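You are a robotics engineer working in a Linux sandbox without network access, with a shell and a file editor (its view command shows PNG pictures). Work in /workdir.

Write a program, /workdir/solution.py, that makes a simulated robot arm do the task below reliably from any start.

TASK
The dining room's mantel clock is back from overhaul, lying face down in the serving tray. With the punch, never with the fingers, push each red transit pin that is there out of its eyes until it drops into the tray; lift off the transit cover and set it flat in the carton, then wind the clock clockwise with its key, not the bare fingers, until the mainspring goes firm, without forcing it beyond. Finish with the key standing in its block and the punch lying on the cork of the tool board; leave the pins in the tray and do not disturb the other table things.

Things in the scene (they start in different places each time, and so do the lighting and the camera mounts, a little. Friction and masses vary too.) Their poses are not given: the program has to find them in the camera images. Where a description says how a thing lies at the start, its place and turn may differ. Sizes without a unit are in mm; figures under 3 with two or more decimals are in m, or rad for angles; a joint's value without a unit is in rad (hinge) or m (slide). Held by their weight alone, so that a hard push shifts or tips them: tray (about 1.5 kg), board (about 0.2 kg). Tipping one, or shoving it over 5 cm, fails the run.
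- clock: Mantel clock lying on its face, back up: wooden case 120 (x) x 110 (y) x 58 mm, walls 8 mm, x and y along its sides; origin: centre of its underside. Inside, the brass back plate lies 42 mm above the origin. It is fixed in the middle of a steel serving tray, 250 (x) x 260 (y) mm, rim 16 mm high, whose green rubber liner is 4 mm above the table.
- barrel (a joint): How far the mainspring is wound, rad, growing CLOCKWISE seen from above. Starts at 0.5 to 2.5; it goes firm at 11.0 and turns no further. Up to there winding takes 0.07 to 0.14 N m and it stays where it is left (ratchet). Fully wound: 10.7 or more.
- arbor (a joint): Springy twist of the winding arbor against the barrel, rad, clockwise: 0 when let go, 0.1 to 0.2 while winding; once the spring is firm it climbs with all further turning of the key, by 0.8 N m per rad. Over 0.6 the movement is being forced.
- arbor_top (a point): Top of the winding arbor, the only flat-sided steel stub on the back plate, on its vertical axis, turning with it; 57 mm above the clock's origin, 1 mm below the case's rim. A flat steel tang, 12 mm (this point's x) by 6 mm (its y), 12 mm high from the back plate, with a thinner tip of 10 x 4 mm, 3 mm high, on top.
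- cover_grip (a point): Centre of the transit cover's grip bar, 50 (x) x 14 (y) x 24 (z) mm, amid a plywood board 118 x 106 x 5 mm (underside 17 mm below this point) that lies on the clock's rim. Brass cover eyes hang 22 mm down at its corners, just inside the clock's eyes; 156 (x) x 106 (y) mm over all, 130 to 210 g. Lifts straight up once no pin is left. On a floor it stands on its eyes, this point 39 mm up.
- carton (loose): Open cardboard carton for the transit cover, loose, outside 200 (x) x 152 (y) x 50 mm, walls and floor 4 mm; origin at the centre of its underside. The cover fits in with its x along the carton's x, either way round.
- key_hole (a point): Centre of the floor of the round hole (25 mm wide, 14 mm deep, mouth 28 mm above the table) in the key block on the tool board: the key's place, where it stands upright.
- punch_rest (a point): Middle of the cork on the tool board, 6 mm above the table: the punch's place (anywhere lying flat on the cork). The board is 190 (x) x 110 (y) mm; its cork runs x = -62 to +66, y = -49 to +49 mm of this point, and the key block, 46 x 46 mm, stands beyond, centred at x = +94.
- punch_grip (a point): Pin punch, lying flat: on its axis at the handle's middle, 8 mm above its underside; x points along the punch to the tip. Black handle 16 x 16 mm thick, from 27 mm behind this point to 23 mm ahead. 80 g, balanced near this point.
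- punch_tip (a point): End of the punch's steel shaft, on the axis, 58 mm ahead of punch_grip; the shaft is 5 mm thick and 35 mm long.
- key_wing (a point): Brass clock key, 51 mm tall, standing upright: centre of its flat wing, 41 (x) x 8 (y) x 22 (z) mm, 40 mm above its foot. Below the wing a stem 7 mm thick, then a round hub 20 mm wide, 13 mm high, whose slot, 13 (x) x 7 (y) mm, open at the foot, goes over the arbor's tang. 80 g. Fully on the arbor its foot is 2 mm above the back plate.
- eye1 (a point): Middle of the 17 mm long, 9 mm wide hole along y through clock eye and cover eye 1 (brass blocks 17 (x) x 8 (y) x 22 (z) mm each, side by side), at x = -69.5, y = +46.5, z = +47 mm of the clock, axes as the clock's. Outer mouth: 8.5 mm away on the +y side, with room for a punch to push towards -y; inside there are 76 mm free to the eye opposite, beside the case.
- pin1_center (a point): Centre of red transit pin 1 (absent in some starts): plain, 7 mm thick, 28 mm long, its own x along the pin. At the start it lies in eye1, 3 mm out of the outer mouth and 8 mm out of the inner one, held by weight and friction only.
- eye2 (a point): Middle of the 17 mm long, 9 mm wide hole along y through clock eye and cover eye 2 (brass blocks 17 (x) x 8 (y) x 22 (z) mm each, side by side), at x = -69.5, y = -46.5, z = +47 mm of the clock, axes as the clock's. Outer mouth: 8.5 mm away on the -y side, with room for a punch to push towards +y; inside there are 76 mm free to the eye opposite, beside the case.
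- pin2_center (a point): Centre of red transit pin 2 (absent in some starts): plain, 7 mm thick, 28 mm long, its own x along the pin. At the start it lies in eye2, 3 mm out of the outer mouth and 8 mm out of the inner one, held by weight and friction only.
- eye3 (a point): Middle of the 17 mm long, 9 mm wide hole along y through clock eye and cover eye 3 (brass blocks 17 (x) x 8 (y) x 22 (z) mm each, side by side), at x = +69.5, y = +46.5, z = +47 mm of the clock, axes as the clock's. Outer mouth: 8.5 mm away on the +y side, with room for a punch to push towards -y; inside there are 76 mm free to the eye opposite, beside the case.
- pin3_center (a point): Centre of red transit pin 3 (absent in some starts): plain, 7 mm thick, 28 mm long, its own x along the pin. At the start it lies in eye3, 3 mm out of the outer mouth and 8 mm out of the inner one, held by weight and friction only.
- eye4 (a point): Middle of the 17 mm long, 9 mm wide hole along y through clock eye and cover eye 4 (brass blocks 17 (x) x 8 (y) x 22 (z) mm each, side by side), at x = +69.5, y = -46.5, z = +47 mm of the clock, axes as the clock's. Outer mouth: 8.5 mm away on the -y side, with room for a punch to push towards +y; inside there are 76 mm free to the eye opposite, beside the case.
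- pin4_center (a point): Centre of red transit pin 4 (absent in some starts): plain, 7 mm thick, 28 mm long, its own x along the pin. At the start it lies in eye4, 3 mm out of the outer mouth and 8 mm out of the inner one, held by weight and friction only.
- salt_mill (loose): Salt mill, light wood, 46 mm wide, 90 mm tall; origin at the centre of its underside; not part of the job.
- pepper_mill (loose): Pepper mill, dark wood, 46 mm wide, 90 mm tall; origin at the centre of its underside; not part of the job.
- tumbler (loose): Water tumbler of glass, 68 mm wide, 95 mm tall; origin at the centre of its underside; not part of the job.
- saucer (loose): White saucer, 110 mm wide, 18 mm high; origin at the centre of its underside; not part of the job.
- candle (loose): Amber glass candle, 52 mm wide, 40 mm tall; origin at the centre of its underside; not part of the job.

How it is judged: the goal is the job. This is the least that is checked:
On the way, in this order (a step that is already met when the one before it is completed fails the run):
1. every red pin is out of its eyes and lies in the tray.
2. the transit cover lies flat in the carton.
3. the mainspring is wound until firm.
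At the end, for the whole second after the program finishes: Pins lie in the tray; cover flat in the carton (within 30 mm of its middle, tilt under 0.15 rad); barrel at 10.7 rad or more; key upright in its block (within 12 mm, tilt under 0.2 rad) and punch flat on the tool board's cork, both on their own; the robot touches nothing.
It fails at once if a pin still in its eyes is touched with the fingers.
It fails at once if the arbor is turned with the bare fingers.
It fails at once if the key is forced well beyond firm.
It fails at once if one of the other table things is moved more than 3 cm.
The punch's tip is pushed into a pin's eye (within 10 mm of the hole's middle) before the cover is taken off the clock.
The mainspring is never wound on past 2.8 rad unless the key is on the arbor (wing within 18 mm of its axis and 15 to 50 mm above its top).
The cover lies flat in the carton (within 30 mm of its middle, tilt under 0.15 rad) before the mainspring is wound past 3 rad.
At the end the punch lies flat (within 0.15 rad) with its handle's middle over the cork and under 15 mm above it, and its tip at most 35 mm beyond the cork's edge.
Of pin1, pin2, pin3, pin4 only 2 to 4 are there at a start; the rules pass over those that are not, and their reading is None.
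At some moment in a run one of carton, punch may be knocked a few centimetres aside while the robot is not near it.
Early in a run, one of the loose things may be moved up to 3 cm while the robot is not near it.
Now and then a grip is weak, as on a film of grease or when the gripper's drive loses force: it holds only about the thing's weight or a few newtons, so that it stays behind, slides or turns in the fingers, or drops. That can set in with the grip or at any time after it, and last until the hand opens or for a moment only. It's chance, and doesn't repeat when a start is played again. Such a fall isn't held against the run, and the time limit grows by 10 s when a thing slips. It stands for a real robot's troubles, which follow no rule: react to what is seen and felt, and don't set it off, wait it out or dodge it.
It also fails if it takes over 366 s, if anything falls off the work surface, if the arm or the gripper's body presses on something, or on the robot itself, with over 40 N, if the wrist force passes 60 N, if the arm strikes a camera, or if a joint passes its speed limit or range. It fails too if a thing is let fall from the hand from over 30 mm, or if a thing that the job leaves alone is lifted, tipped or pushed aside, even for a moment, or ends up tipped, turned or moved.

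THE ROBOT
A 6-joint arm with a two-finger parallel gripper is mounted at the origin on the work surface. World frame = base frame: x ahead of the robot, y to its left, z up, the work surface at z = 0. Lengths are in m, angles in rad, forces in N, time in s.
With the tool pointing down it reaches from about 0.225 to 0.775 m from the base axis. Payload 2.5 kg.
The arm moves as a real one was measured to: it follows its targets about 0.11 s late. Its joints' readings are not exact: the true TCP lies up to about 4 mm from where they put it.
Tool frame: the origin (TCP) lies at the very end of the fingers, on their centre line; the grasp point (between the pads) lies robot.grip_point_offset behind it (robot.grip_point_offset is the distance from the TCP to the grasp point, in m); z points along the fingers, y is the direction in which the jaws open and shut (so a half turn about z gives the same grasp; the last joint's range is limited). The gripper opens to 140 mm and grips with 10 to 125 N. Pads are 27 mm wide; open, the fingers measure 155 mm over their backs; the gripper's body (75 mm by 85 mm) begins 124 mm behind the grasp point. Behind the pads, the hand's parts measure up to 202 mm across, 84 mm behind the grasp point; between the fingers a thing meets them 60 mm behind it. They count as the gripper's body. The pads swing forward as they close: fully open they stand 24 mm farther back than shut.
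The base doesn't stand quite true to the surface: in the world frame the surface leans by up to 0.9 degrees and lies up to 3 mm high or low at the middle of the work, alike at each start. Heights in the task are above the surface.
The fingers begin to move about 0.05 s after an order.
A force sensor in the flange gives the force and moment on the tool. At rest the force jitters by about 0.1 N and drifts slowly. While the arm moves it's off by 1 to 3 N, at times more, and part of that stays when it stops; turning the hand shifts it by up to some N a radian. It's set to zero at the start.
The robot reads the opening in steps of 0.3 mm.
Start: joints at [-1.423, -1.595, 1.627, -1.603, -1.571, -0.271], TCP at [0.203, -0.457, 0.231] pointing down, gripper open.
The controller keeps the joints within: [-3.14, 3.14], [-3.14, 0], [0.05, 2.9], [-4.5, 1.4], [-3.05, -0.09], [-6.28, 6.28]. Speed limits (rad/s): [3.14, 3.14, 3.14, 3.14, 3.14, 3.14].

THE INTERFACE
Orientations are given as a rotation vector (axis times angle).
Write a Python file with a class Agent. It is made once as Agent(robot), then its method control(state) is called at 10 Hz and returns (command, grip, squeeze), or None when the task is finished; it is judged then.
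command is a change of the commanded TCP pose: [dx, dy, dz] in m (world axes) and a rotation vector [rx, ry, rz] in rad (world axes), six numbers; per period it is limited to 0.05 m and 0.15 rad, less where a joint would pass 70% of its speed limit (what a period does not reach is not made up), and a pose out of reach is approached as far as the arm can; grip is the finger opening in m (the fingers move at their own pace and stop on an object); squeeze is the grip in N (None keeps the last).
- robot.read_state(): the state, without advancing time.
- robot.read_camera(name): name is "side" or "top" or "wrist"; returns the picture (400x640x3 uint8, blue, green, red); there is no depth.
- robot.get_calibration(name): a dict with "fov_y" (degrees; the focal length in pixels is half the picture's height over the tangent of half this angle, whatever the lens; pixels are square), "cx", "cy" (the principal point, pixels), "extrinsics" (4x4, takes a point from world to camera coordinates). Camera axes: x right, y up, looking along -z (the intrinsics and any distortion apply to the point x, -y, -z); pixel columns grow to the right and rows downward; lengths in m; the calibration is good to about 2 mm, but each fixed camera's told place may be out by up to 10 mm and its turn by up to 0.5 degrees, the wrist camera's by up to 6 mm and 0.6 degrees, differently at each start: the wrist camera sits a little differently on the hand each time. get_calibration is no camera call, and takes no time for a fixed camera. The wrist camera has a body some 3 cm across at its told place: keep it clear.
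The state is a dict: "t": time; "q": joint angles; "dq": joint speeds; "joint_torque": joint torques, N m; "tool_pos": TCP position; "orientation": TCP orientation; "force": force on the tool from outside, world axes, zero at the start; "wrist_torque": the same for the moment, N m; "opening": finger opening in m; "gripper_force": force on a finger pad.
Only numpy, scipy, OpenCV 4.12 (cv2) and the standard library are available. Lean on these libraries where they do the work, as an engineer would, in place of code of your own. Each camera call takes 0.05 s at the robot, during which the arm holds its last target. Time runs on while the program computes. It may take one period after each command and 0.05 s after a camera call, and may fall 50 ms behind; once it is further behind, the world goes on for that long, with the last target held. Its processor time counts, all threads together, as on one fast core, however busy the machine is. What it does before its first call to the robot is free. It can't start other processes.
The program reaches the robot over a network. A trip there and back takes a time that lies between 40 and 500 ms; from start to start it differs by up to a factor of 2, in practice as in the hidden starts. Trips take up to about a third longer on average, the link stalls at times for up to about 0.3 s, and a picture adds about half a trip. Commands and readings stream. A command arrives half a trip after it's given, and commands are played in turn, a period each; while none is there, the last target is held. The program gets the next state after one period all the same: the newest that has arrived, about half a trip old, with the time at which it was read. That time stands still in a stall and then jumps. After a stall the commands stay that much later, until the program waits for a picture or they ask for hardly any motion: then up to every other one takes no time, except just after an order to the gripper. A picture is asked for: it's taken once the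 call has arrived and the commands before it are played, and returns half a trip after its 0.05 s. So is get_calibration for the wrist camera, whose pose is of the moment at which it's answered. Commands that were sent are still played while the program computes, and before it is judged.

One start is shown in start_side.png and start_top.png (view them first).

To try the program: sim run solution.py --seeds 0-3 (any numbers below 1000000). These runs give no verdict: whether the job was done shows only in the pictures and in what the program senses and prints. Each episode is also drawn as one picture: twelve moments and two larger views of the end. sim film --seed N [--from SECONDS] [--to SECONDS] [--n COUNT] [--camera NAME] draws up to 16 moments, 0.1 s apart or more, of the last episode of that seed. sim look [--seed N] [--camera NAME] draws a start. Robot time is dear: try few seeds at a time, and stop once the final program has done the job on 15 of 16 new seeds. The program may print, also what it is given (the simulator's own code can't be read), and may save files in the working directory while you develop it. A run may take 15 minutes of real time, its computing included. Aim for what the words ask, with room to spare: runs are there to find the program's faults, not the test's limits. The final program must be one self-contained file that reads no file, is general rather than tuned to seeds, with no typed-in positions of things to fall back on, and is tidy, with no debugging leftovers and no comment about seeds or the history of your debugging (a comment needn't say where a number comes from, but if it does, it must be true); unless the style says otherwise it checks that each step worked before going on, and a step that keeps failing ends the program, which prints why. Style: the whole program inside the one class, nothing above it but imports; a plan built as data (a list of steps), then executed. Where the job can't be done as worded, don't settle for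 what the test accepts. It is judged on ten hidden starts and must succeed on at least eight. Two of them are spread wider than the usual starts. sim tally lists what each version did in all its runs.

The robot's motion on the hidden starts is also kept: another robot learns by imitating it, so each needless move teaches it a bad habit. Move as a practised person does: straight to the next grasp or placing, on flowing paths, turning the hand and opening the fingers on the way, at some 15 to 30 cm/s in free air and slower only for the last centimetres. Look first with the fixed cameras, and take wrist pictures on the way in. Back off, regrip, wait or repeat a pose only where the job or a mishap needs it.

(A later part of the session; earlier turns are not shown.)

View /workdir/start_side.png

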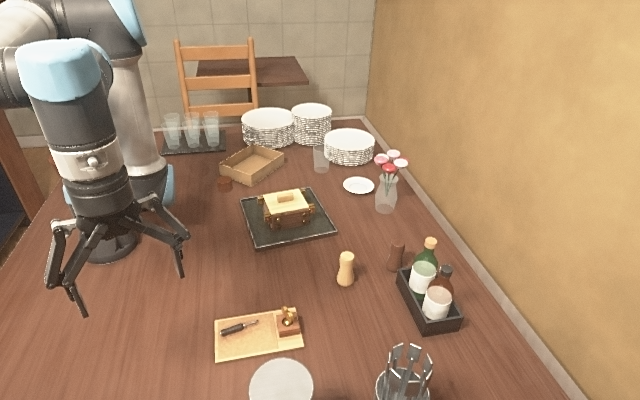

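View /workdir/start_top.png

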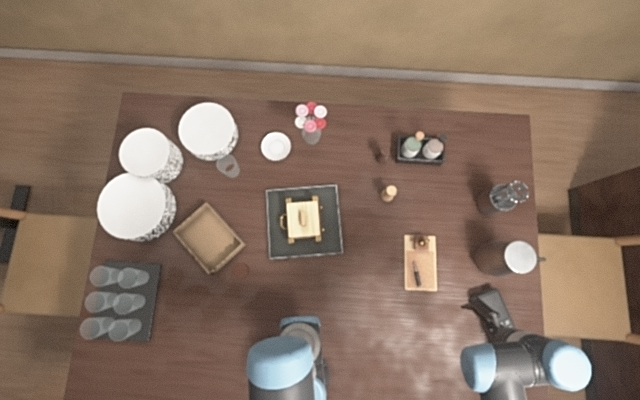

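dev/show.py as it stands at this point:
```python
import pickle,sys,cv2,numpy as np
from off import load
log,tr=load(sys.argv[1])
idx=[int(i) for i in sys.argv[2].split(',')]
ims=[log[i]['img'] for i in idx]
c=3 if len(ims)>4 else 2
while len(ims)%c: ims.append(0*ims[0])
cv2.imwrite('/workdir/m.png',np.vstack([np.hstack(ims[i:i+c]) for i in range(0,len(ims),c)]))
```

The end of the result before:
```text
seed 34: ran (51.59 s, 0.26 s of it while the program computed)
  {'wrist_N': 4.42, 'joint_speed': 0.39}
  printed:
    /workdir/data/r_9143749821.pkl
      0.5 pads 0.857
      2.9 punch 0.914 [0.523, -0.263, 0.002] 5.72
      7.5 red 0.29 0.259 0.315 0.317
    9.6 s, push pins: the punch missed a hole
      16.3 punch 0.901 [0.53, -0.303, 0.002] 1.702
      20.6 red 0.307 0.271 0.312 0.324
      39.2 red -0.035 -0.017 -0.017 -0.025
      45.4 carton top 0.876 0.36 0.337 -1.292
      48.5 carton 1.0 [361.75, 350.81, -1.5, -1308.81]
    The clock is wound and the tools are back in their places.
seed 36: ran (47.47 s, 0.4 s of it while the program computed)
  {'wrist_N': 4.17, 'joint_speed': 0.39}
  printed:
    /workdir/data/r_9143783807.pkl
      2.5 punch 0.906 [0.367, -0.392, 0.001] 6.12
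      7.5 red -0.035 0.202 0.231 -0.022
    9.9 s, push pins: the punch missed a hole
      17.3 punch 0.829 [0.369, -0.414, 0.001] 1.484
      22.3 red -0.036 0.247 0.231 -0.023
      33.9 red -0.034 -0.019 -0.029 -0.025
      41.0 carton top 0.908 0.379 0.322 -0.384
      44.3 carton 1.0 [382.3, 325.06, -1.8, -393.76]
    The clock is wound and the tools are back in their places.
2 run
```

```bash
cd /workdir && md5sum solution.py && sim run solution.py --seeds 100-103 | tee -a dev/final.txt
```

```text
72102723ce075bc8c1c9a2601e215e04  solution.py
seed 100: ran (74.77 s, 0.39 s of it while the program computed)
  peaks (forces smoothed over 0.04 s; joint_speed as a share of its limit): {'wrist_N': 3.52, 'joint_speed': 0.56}
  printed:
    45.4 s, seat key: the grip on the key is weak
    65.7 s: the mainspring went firm; the torque rose by 0.08 N m.
    The clock is wound and the tools are back in their places.
seed 101: ran (76.33 s, 0.49 s of it while the program computed)
  peaks (forces smoothed over 0.04 s; joint_speed as a share of its limit): {'wrist_N': 26.27, 'joint_speed': 0.44}
  printed:
    4.7 s, push pins: the grip on the punch is weak
    55.4 s, wind: the grip on the key is weak
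    67.1 s: the mainspring went firm; the torque rose by 0.11 N m.
    The clock is wound and the tools are back in their places.
seed 102: ran (63.11 s, 0.38 s of it while the program computed)
  peaks (forces smoothed over 0.04 s; joint_speed as a share of its limit): {'wrist_N': 4.17, 'joint_speed': 0.44}
  printed:
    54.4 s: the mainspring went firm; the torque rose by 0.08 N m.
    The clock is wound and the tools are back in their places.
seed 103: ran (66.88 s, 0.3 s of it while the program computed)
  peaks (forces smoothed over 0.04 s; joint_speed as a share of its limit): {'wrist_N': 3.85, 'joint_speed': 0.44}
  printed:
    57.5 s: the mainspring went firm; the torque rose by 0.08 N m.
    The clock is wound and the tools are back in their places.
seed 100 drawn, picture: /workdir/pics/film_89_100.png
seed 101 drawn, picture: /workdir/pics/film_89_101.png
seed 102 drawn, picture: /workdir/pics/film_89_102.png
seed 103 drawn, picture: /workdir/pics/film_89_103.png
4 run
```

View /workdir/pics/film_89_101.png

```bash
cd /workdir && cat > dev/ends.py <<'E'
import sys,cv2,numpy as np
ims=[]
for f in sys.argv[1:]:
    i=cv2.imread(f); h=i.shape[0]; e=i[675:]
    w=e[:,:600]; t=cv2.resize(e[90:390,700:1100],(600,450),interpolation=cv2.INTER_CUBIC)
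    r=np.hstack([w,t]); cv2.putText(r,f[-7:-4],(520,30),0,1,(0,255,0),2); ims.append(r)
cv2.imwrite('/workdir/m.png',np.vstack(ims))
E
python3 dev/ends.py pics/film_89_10{0,1,2,3}.png
```

View /workdir/m.png

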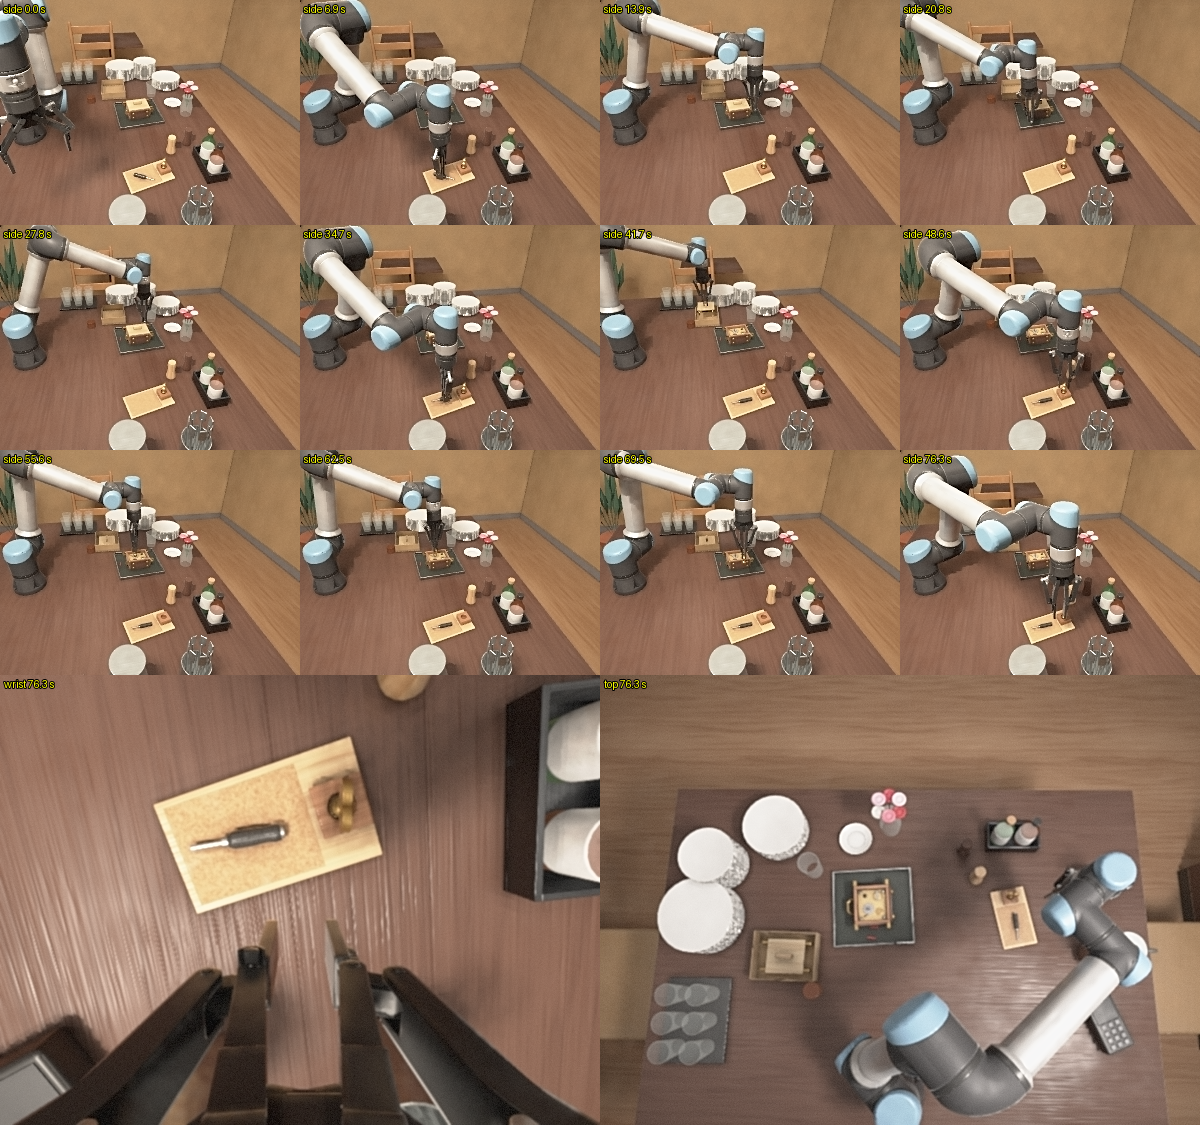

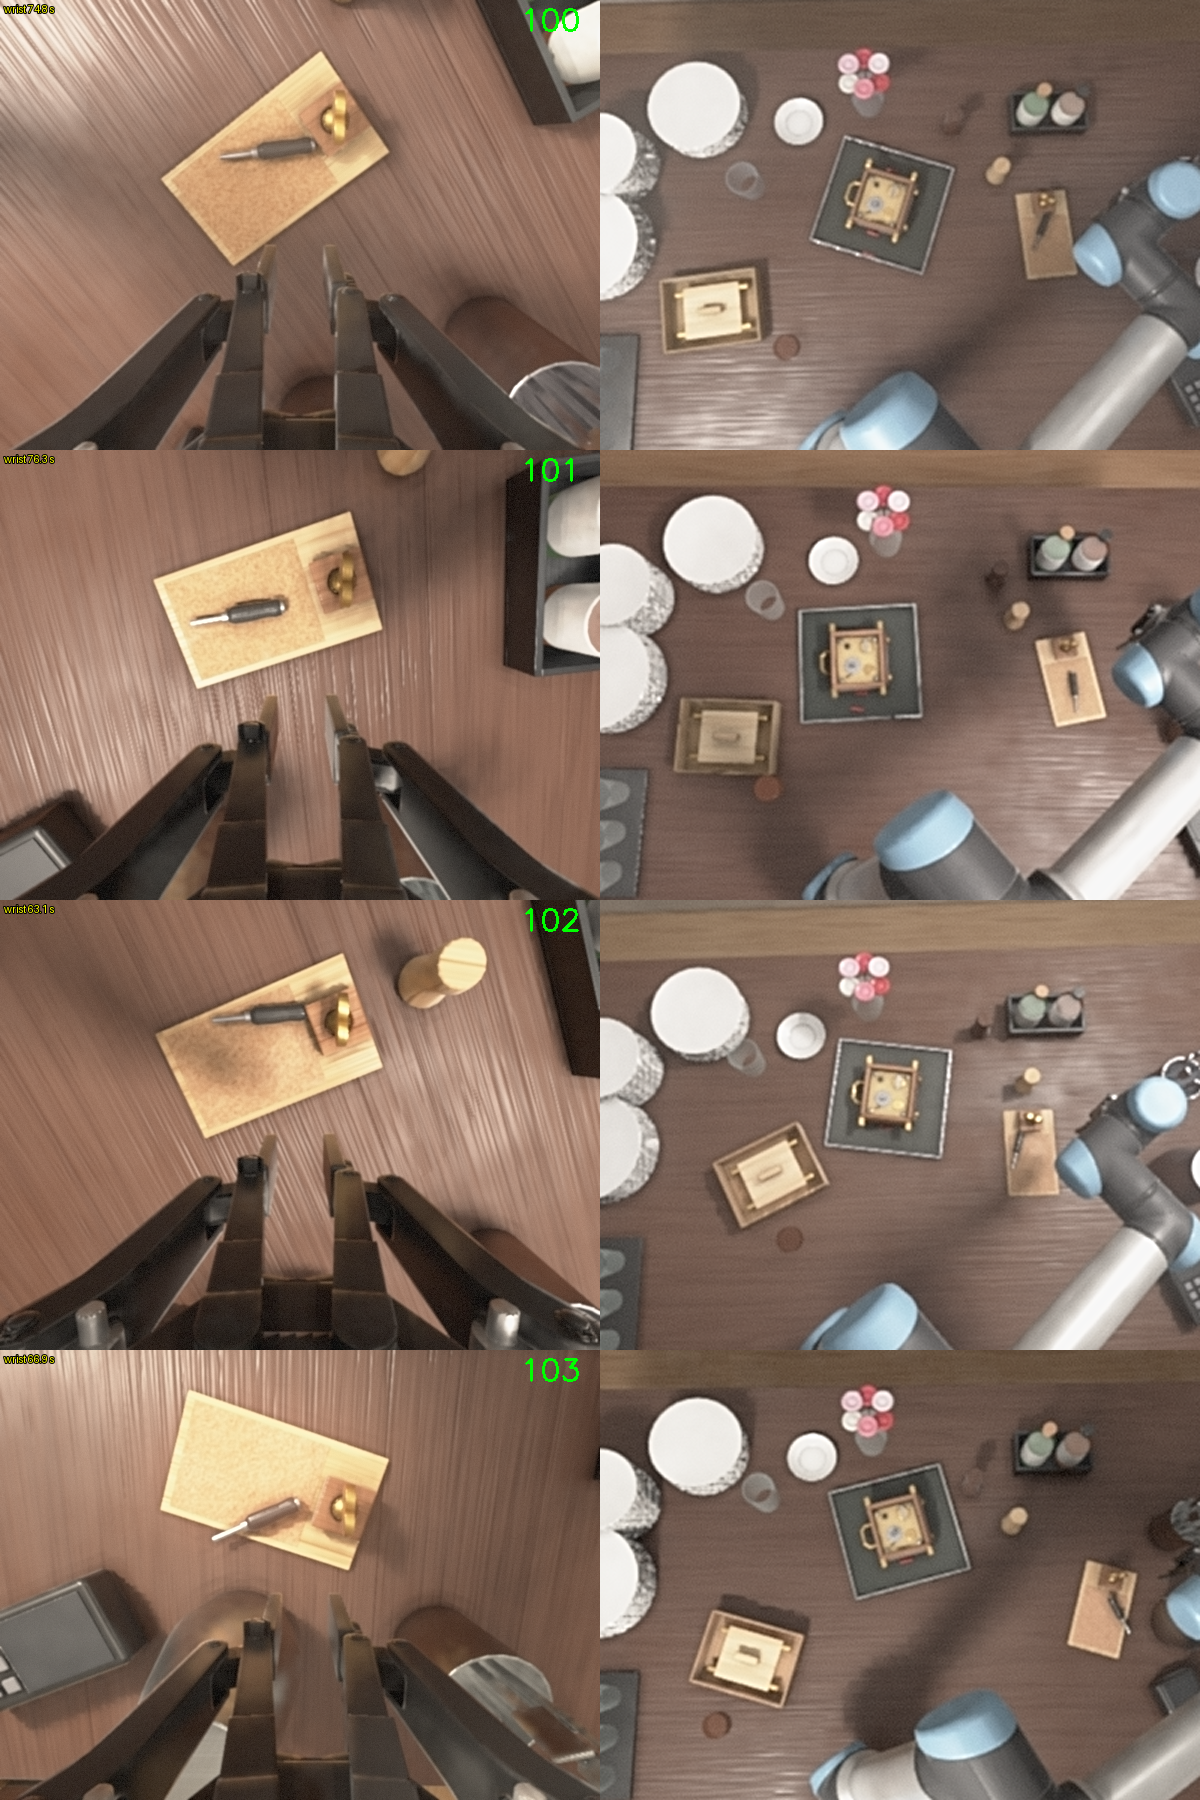

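```bash
cd /workdir && sim film --seed 103 --from 24 --to 62 --n 16 --camera top; sim film --seed 102 --from 20 --to 60 --n 16 --camera top;  sim film --seed 100 --from 22 --to 70 --n 16 --camera top
```

```text
picture: /workdir/pics/part_1_103.png
picture: /workdir/pics/part_2_102.png
picture: /workdir/pics/part_3_100.png
```

View /workdir/pics/part_1_103.png

View /workdir/pics/part_2_102.png

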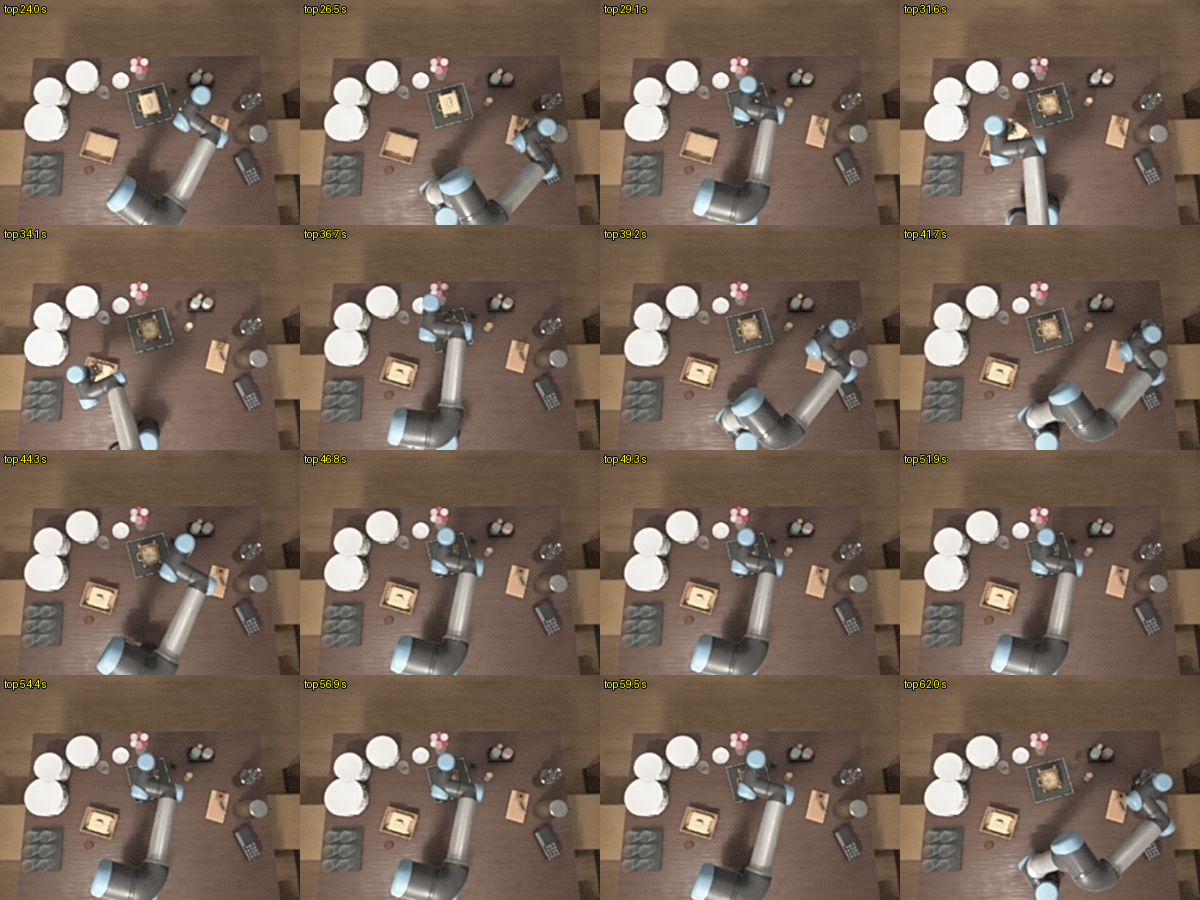

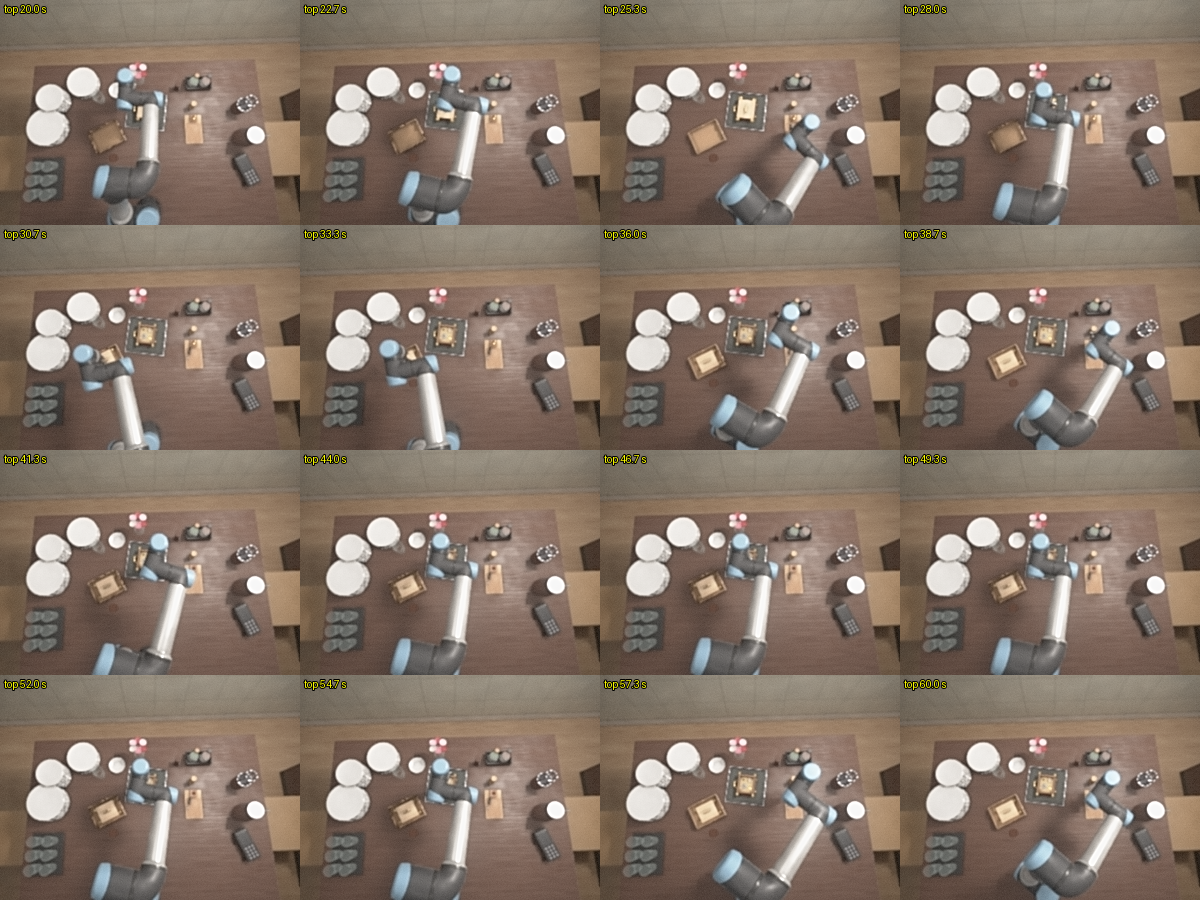

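```bash
cd /workdir && sim film --seed 103 --from 26.4 --to 29.4 --n 16 --camera side; sim film --seed 102 --from 25.2 --to 28.2 --n 16 --camera side; python3 - <<'E'
import cv2,numpy as np
o=[]
for f in ('pics/part_4_103.png','pics/part_5_102.png'):
    i=cv2.imread(f); t=[cv2.resize(i[r*225+120:r*225+220,c*300+100:c*300+220],(240,200),interpolation=cv2.INTER_CUBIC) for r in range(4) for c in range(4)]
    o+= [np.hstack(t[:8]),np.hstack(t[8:])]
cv2.imwrite('m.png',np.vstack(o))
E
```

View /workdir/m.png

```text
picture: /workdir/pics/part_4_103.png
picture: /workdir/pics/part_5_102.png
```

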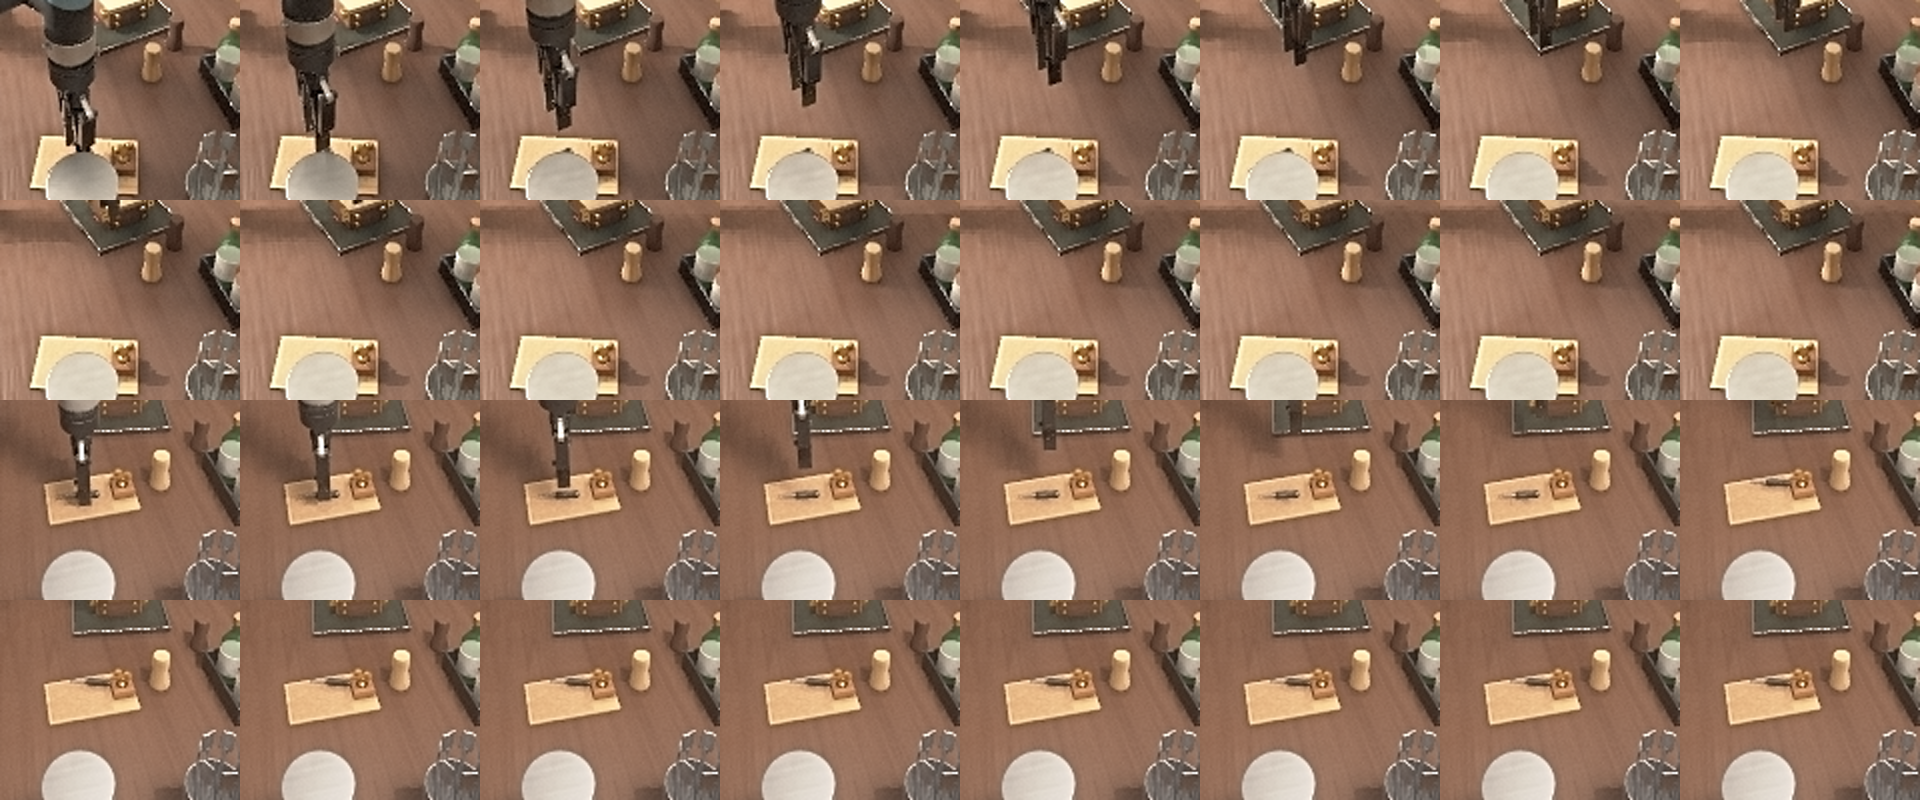

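```bash
cd /workdir && sim run solution.py --seeds 104-107 | tee -a dev/final.txt; python3 dev/ends.py $(ls -t pics/film_*_10[4-7].png | head -4 | sort)
```

View /workdir/m.png

```text
seed 104: ran (69.25 s, 0.66 s of it while the program computed)
  peaks (forces smoothed over 0.04 s; joint_speed as a share of its limit): {'wrist_N': 13.63, 'joint_speed': 0.44}
  printed:
    31.7 s, stow cover: the carton has been moved
    56.5 s, wind: the wrist is at the end of its turn
    60.6 s: the mainspring went firm; the torque rose by 0.07 N m.
    The clock is wound and the tools are back in their places.
seed 105: ran (66.97 s, 0.53 s of it while the program computed)
  peaks (forces smoothed over 0.04 s; joint_speed as a share of its limit): {'wrist_N': 4.31, 'joint_speed': 0.44}
  printed:
    37.4 s, seat key: the grip on the key is weak
    57.6 s: the mainspring went firm; the torque rose by 0.07 N m.
    The clock is wound and the tools are back in their places.
seed 106: ran (60.87 s, 0.35 s of it while the program computed)
  peaks (forces smoothed over 0.04 s; joint_speed as a share of its limit): {'wrist_N': 7.87, 'joint_speed': 0.44}
  printed:
    52.0 s: the mainspring went firm; the torque rose by 0.07 N m.
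    The clock is wound and the tools are back in their places.
seed 107: ran (66.78 s, 0.42 s of it while the program computed)
  peaks (forces smoothed over 0.04 s; joint_speed as a share of its limit): {'wrist_N': 4.87, 'joint_speed': 0.53}
  printed:
    57.3 s: the mainspring went firm; the torque rose by 0.09 N m.
    The clock is wound and the tools are back in their places.
seed 104 drawn, picture: /workdir/pics/film_93_104.png
seed 105 drawn, picture: /workdir/pics/film_93_105.png
seed 106 drawn, picture: /workdir/pics/film_93_106.png
seed 107 drawn, picture: /workdir/pics/film_93_107.png
4 run
```

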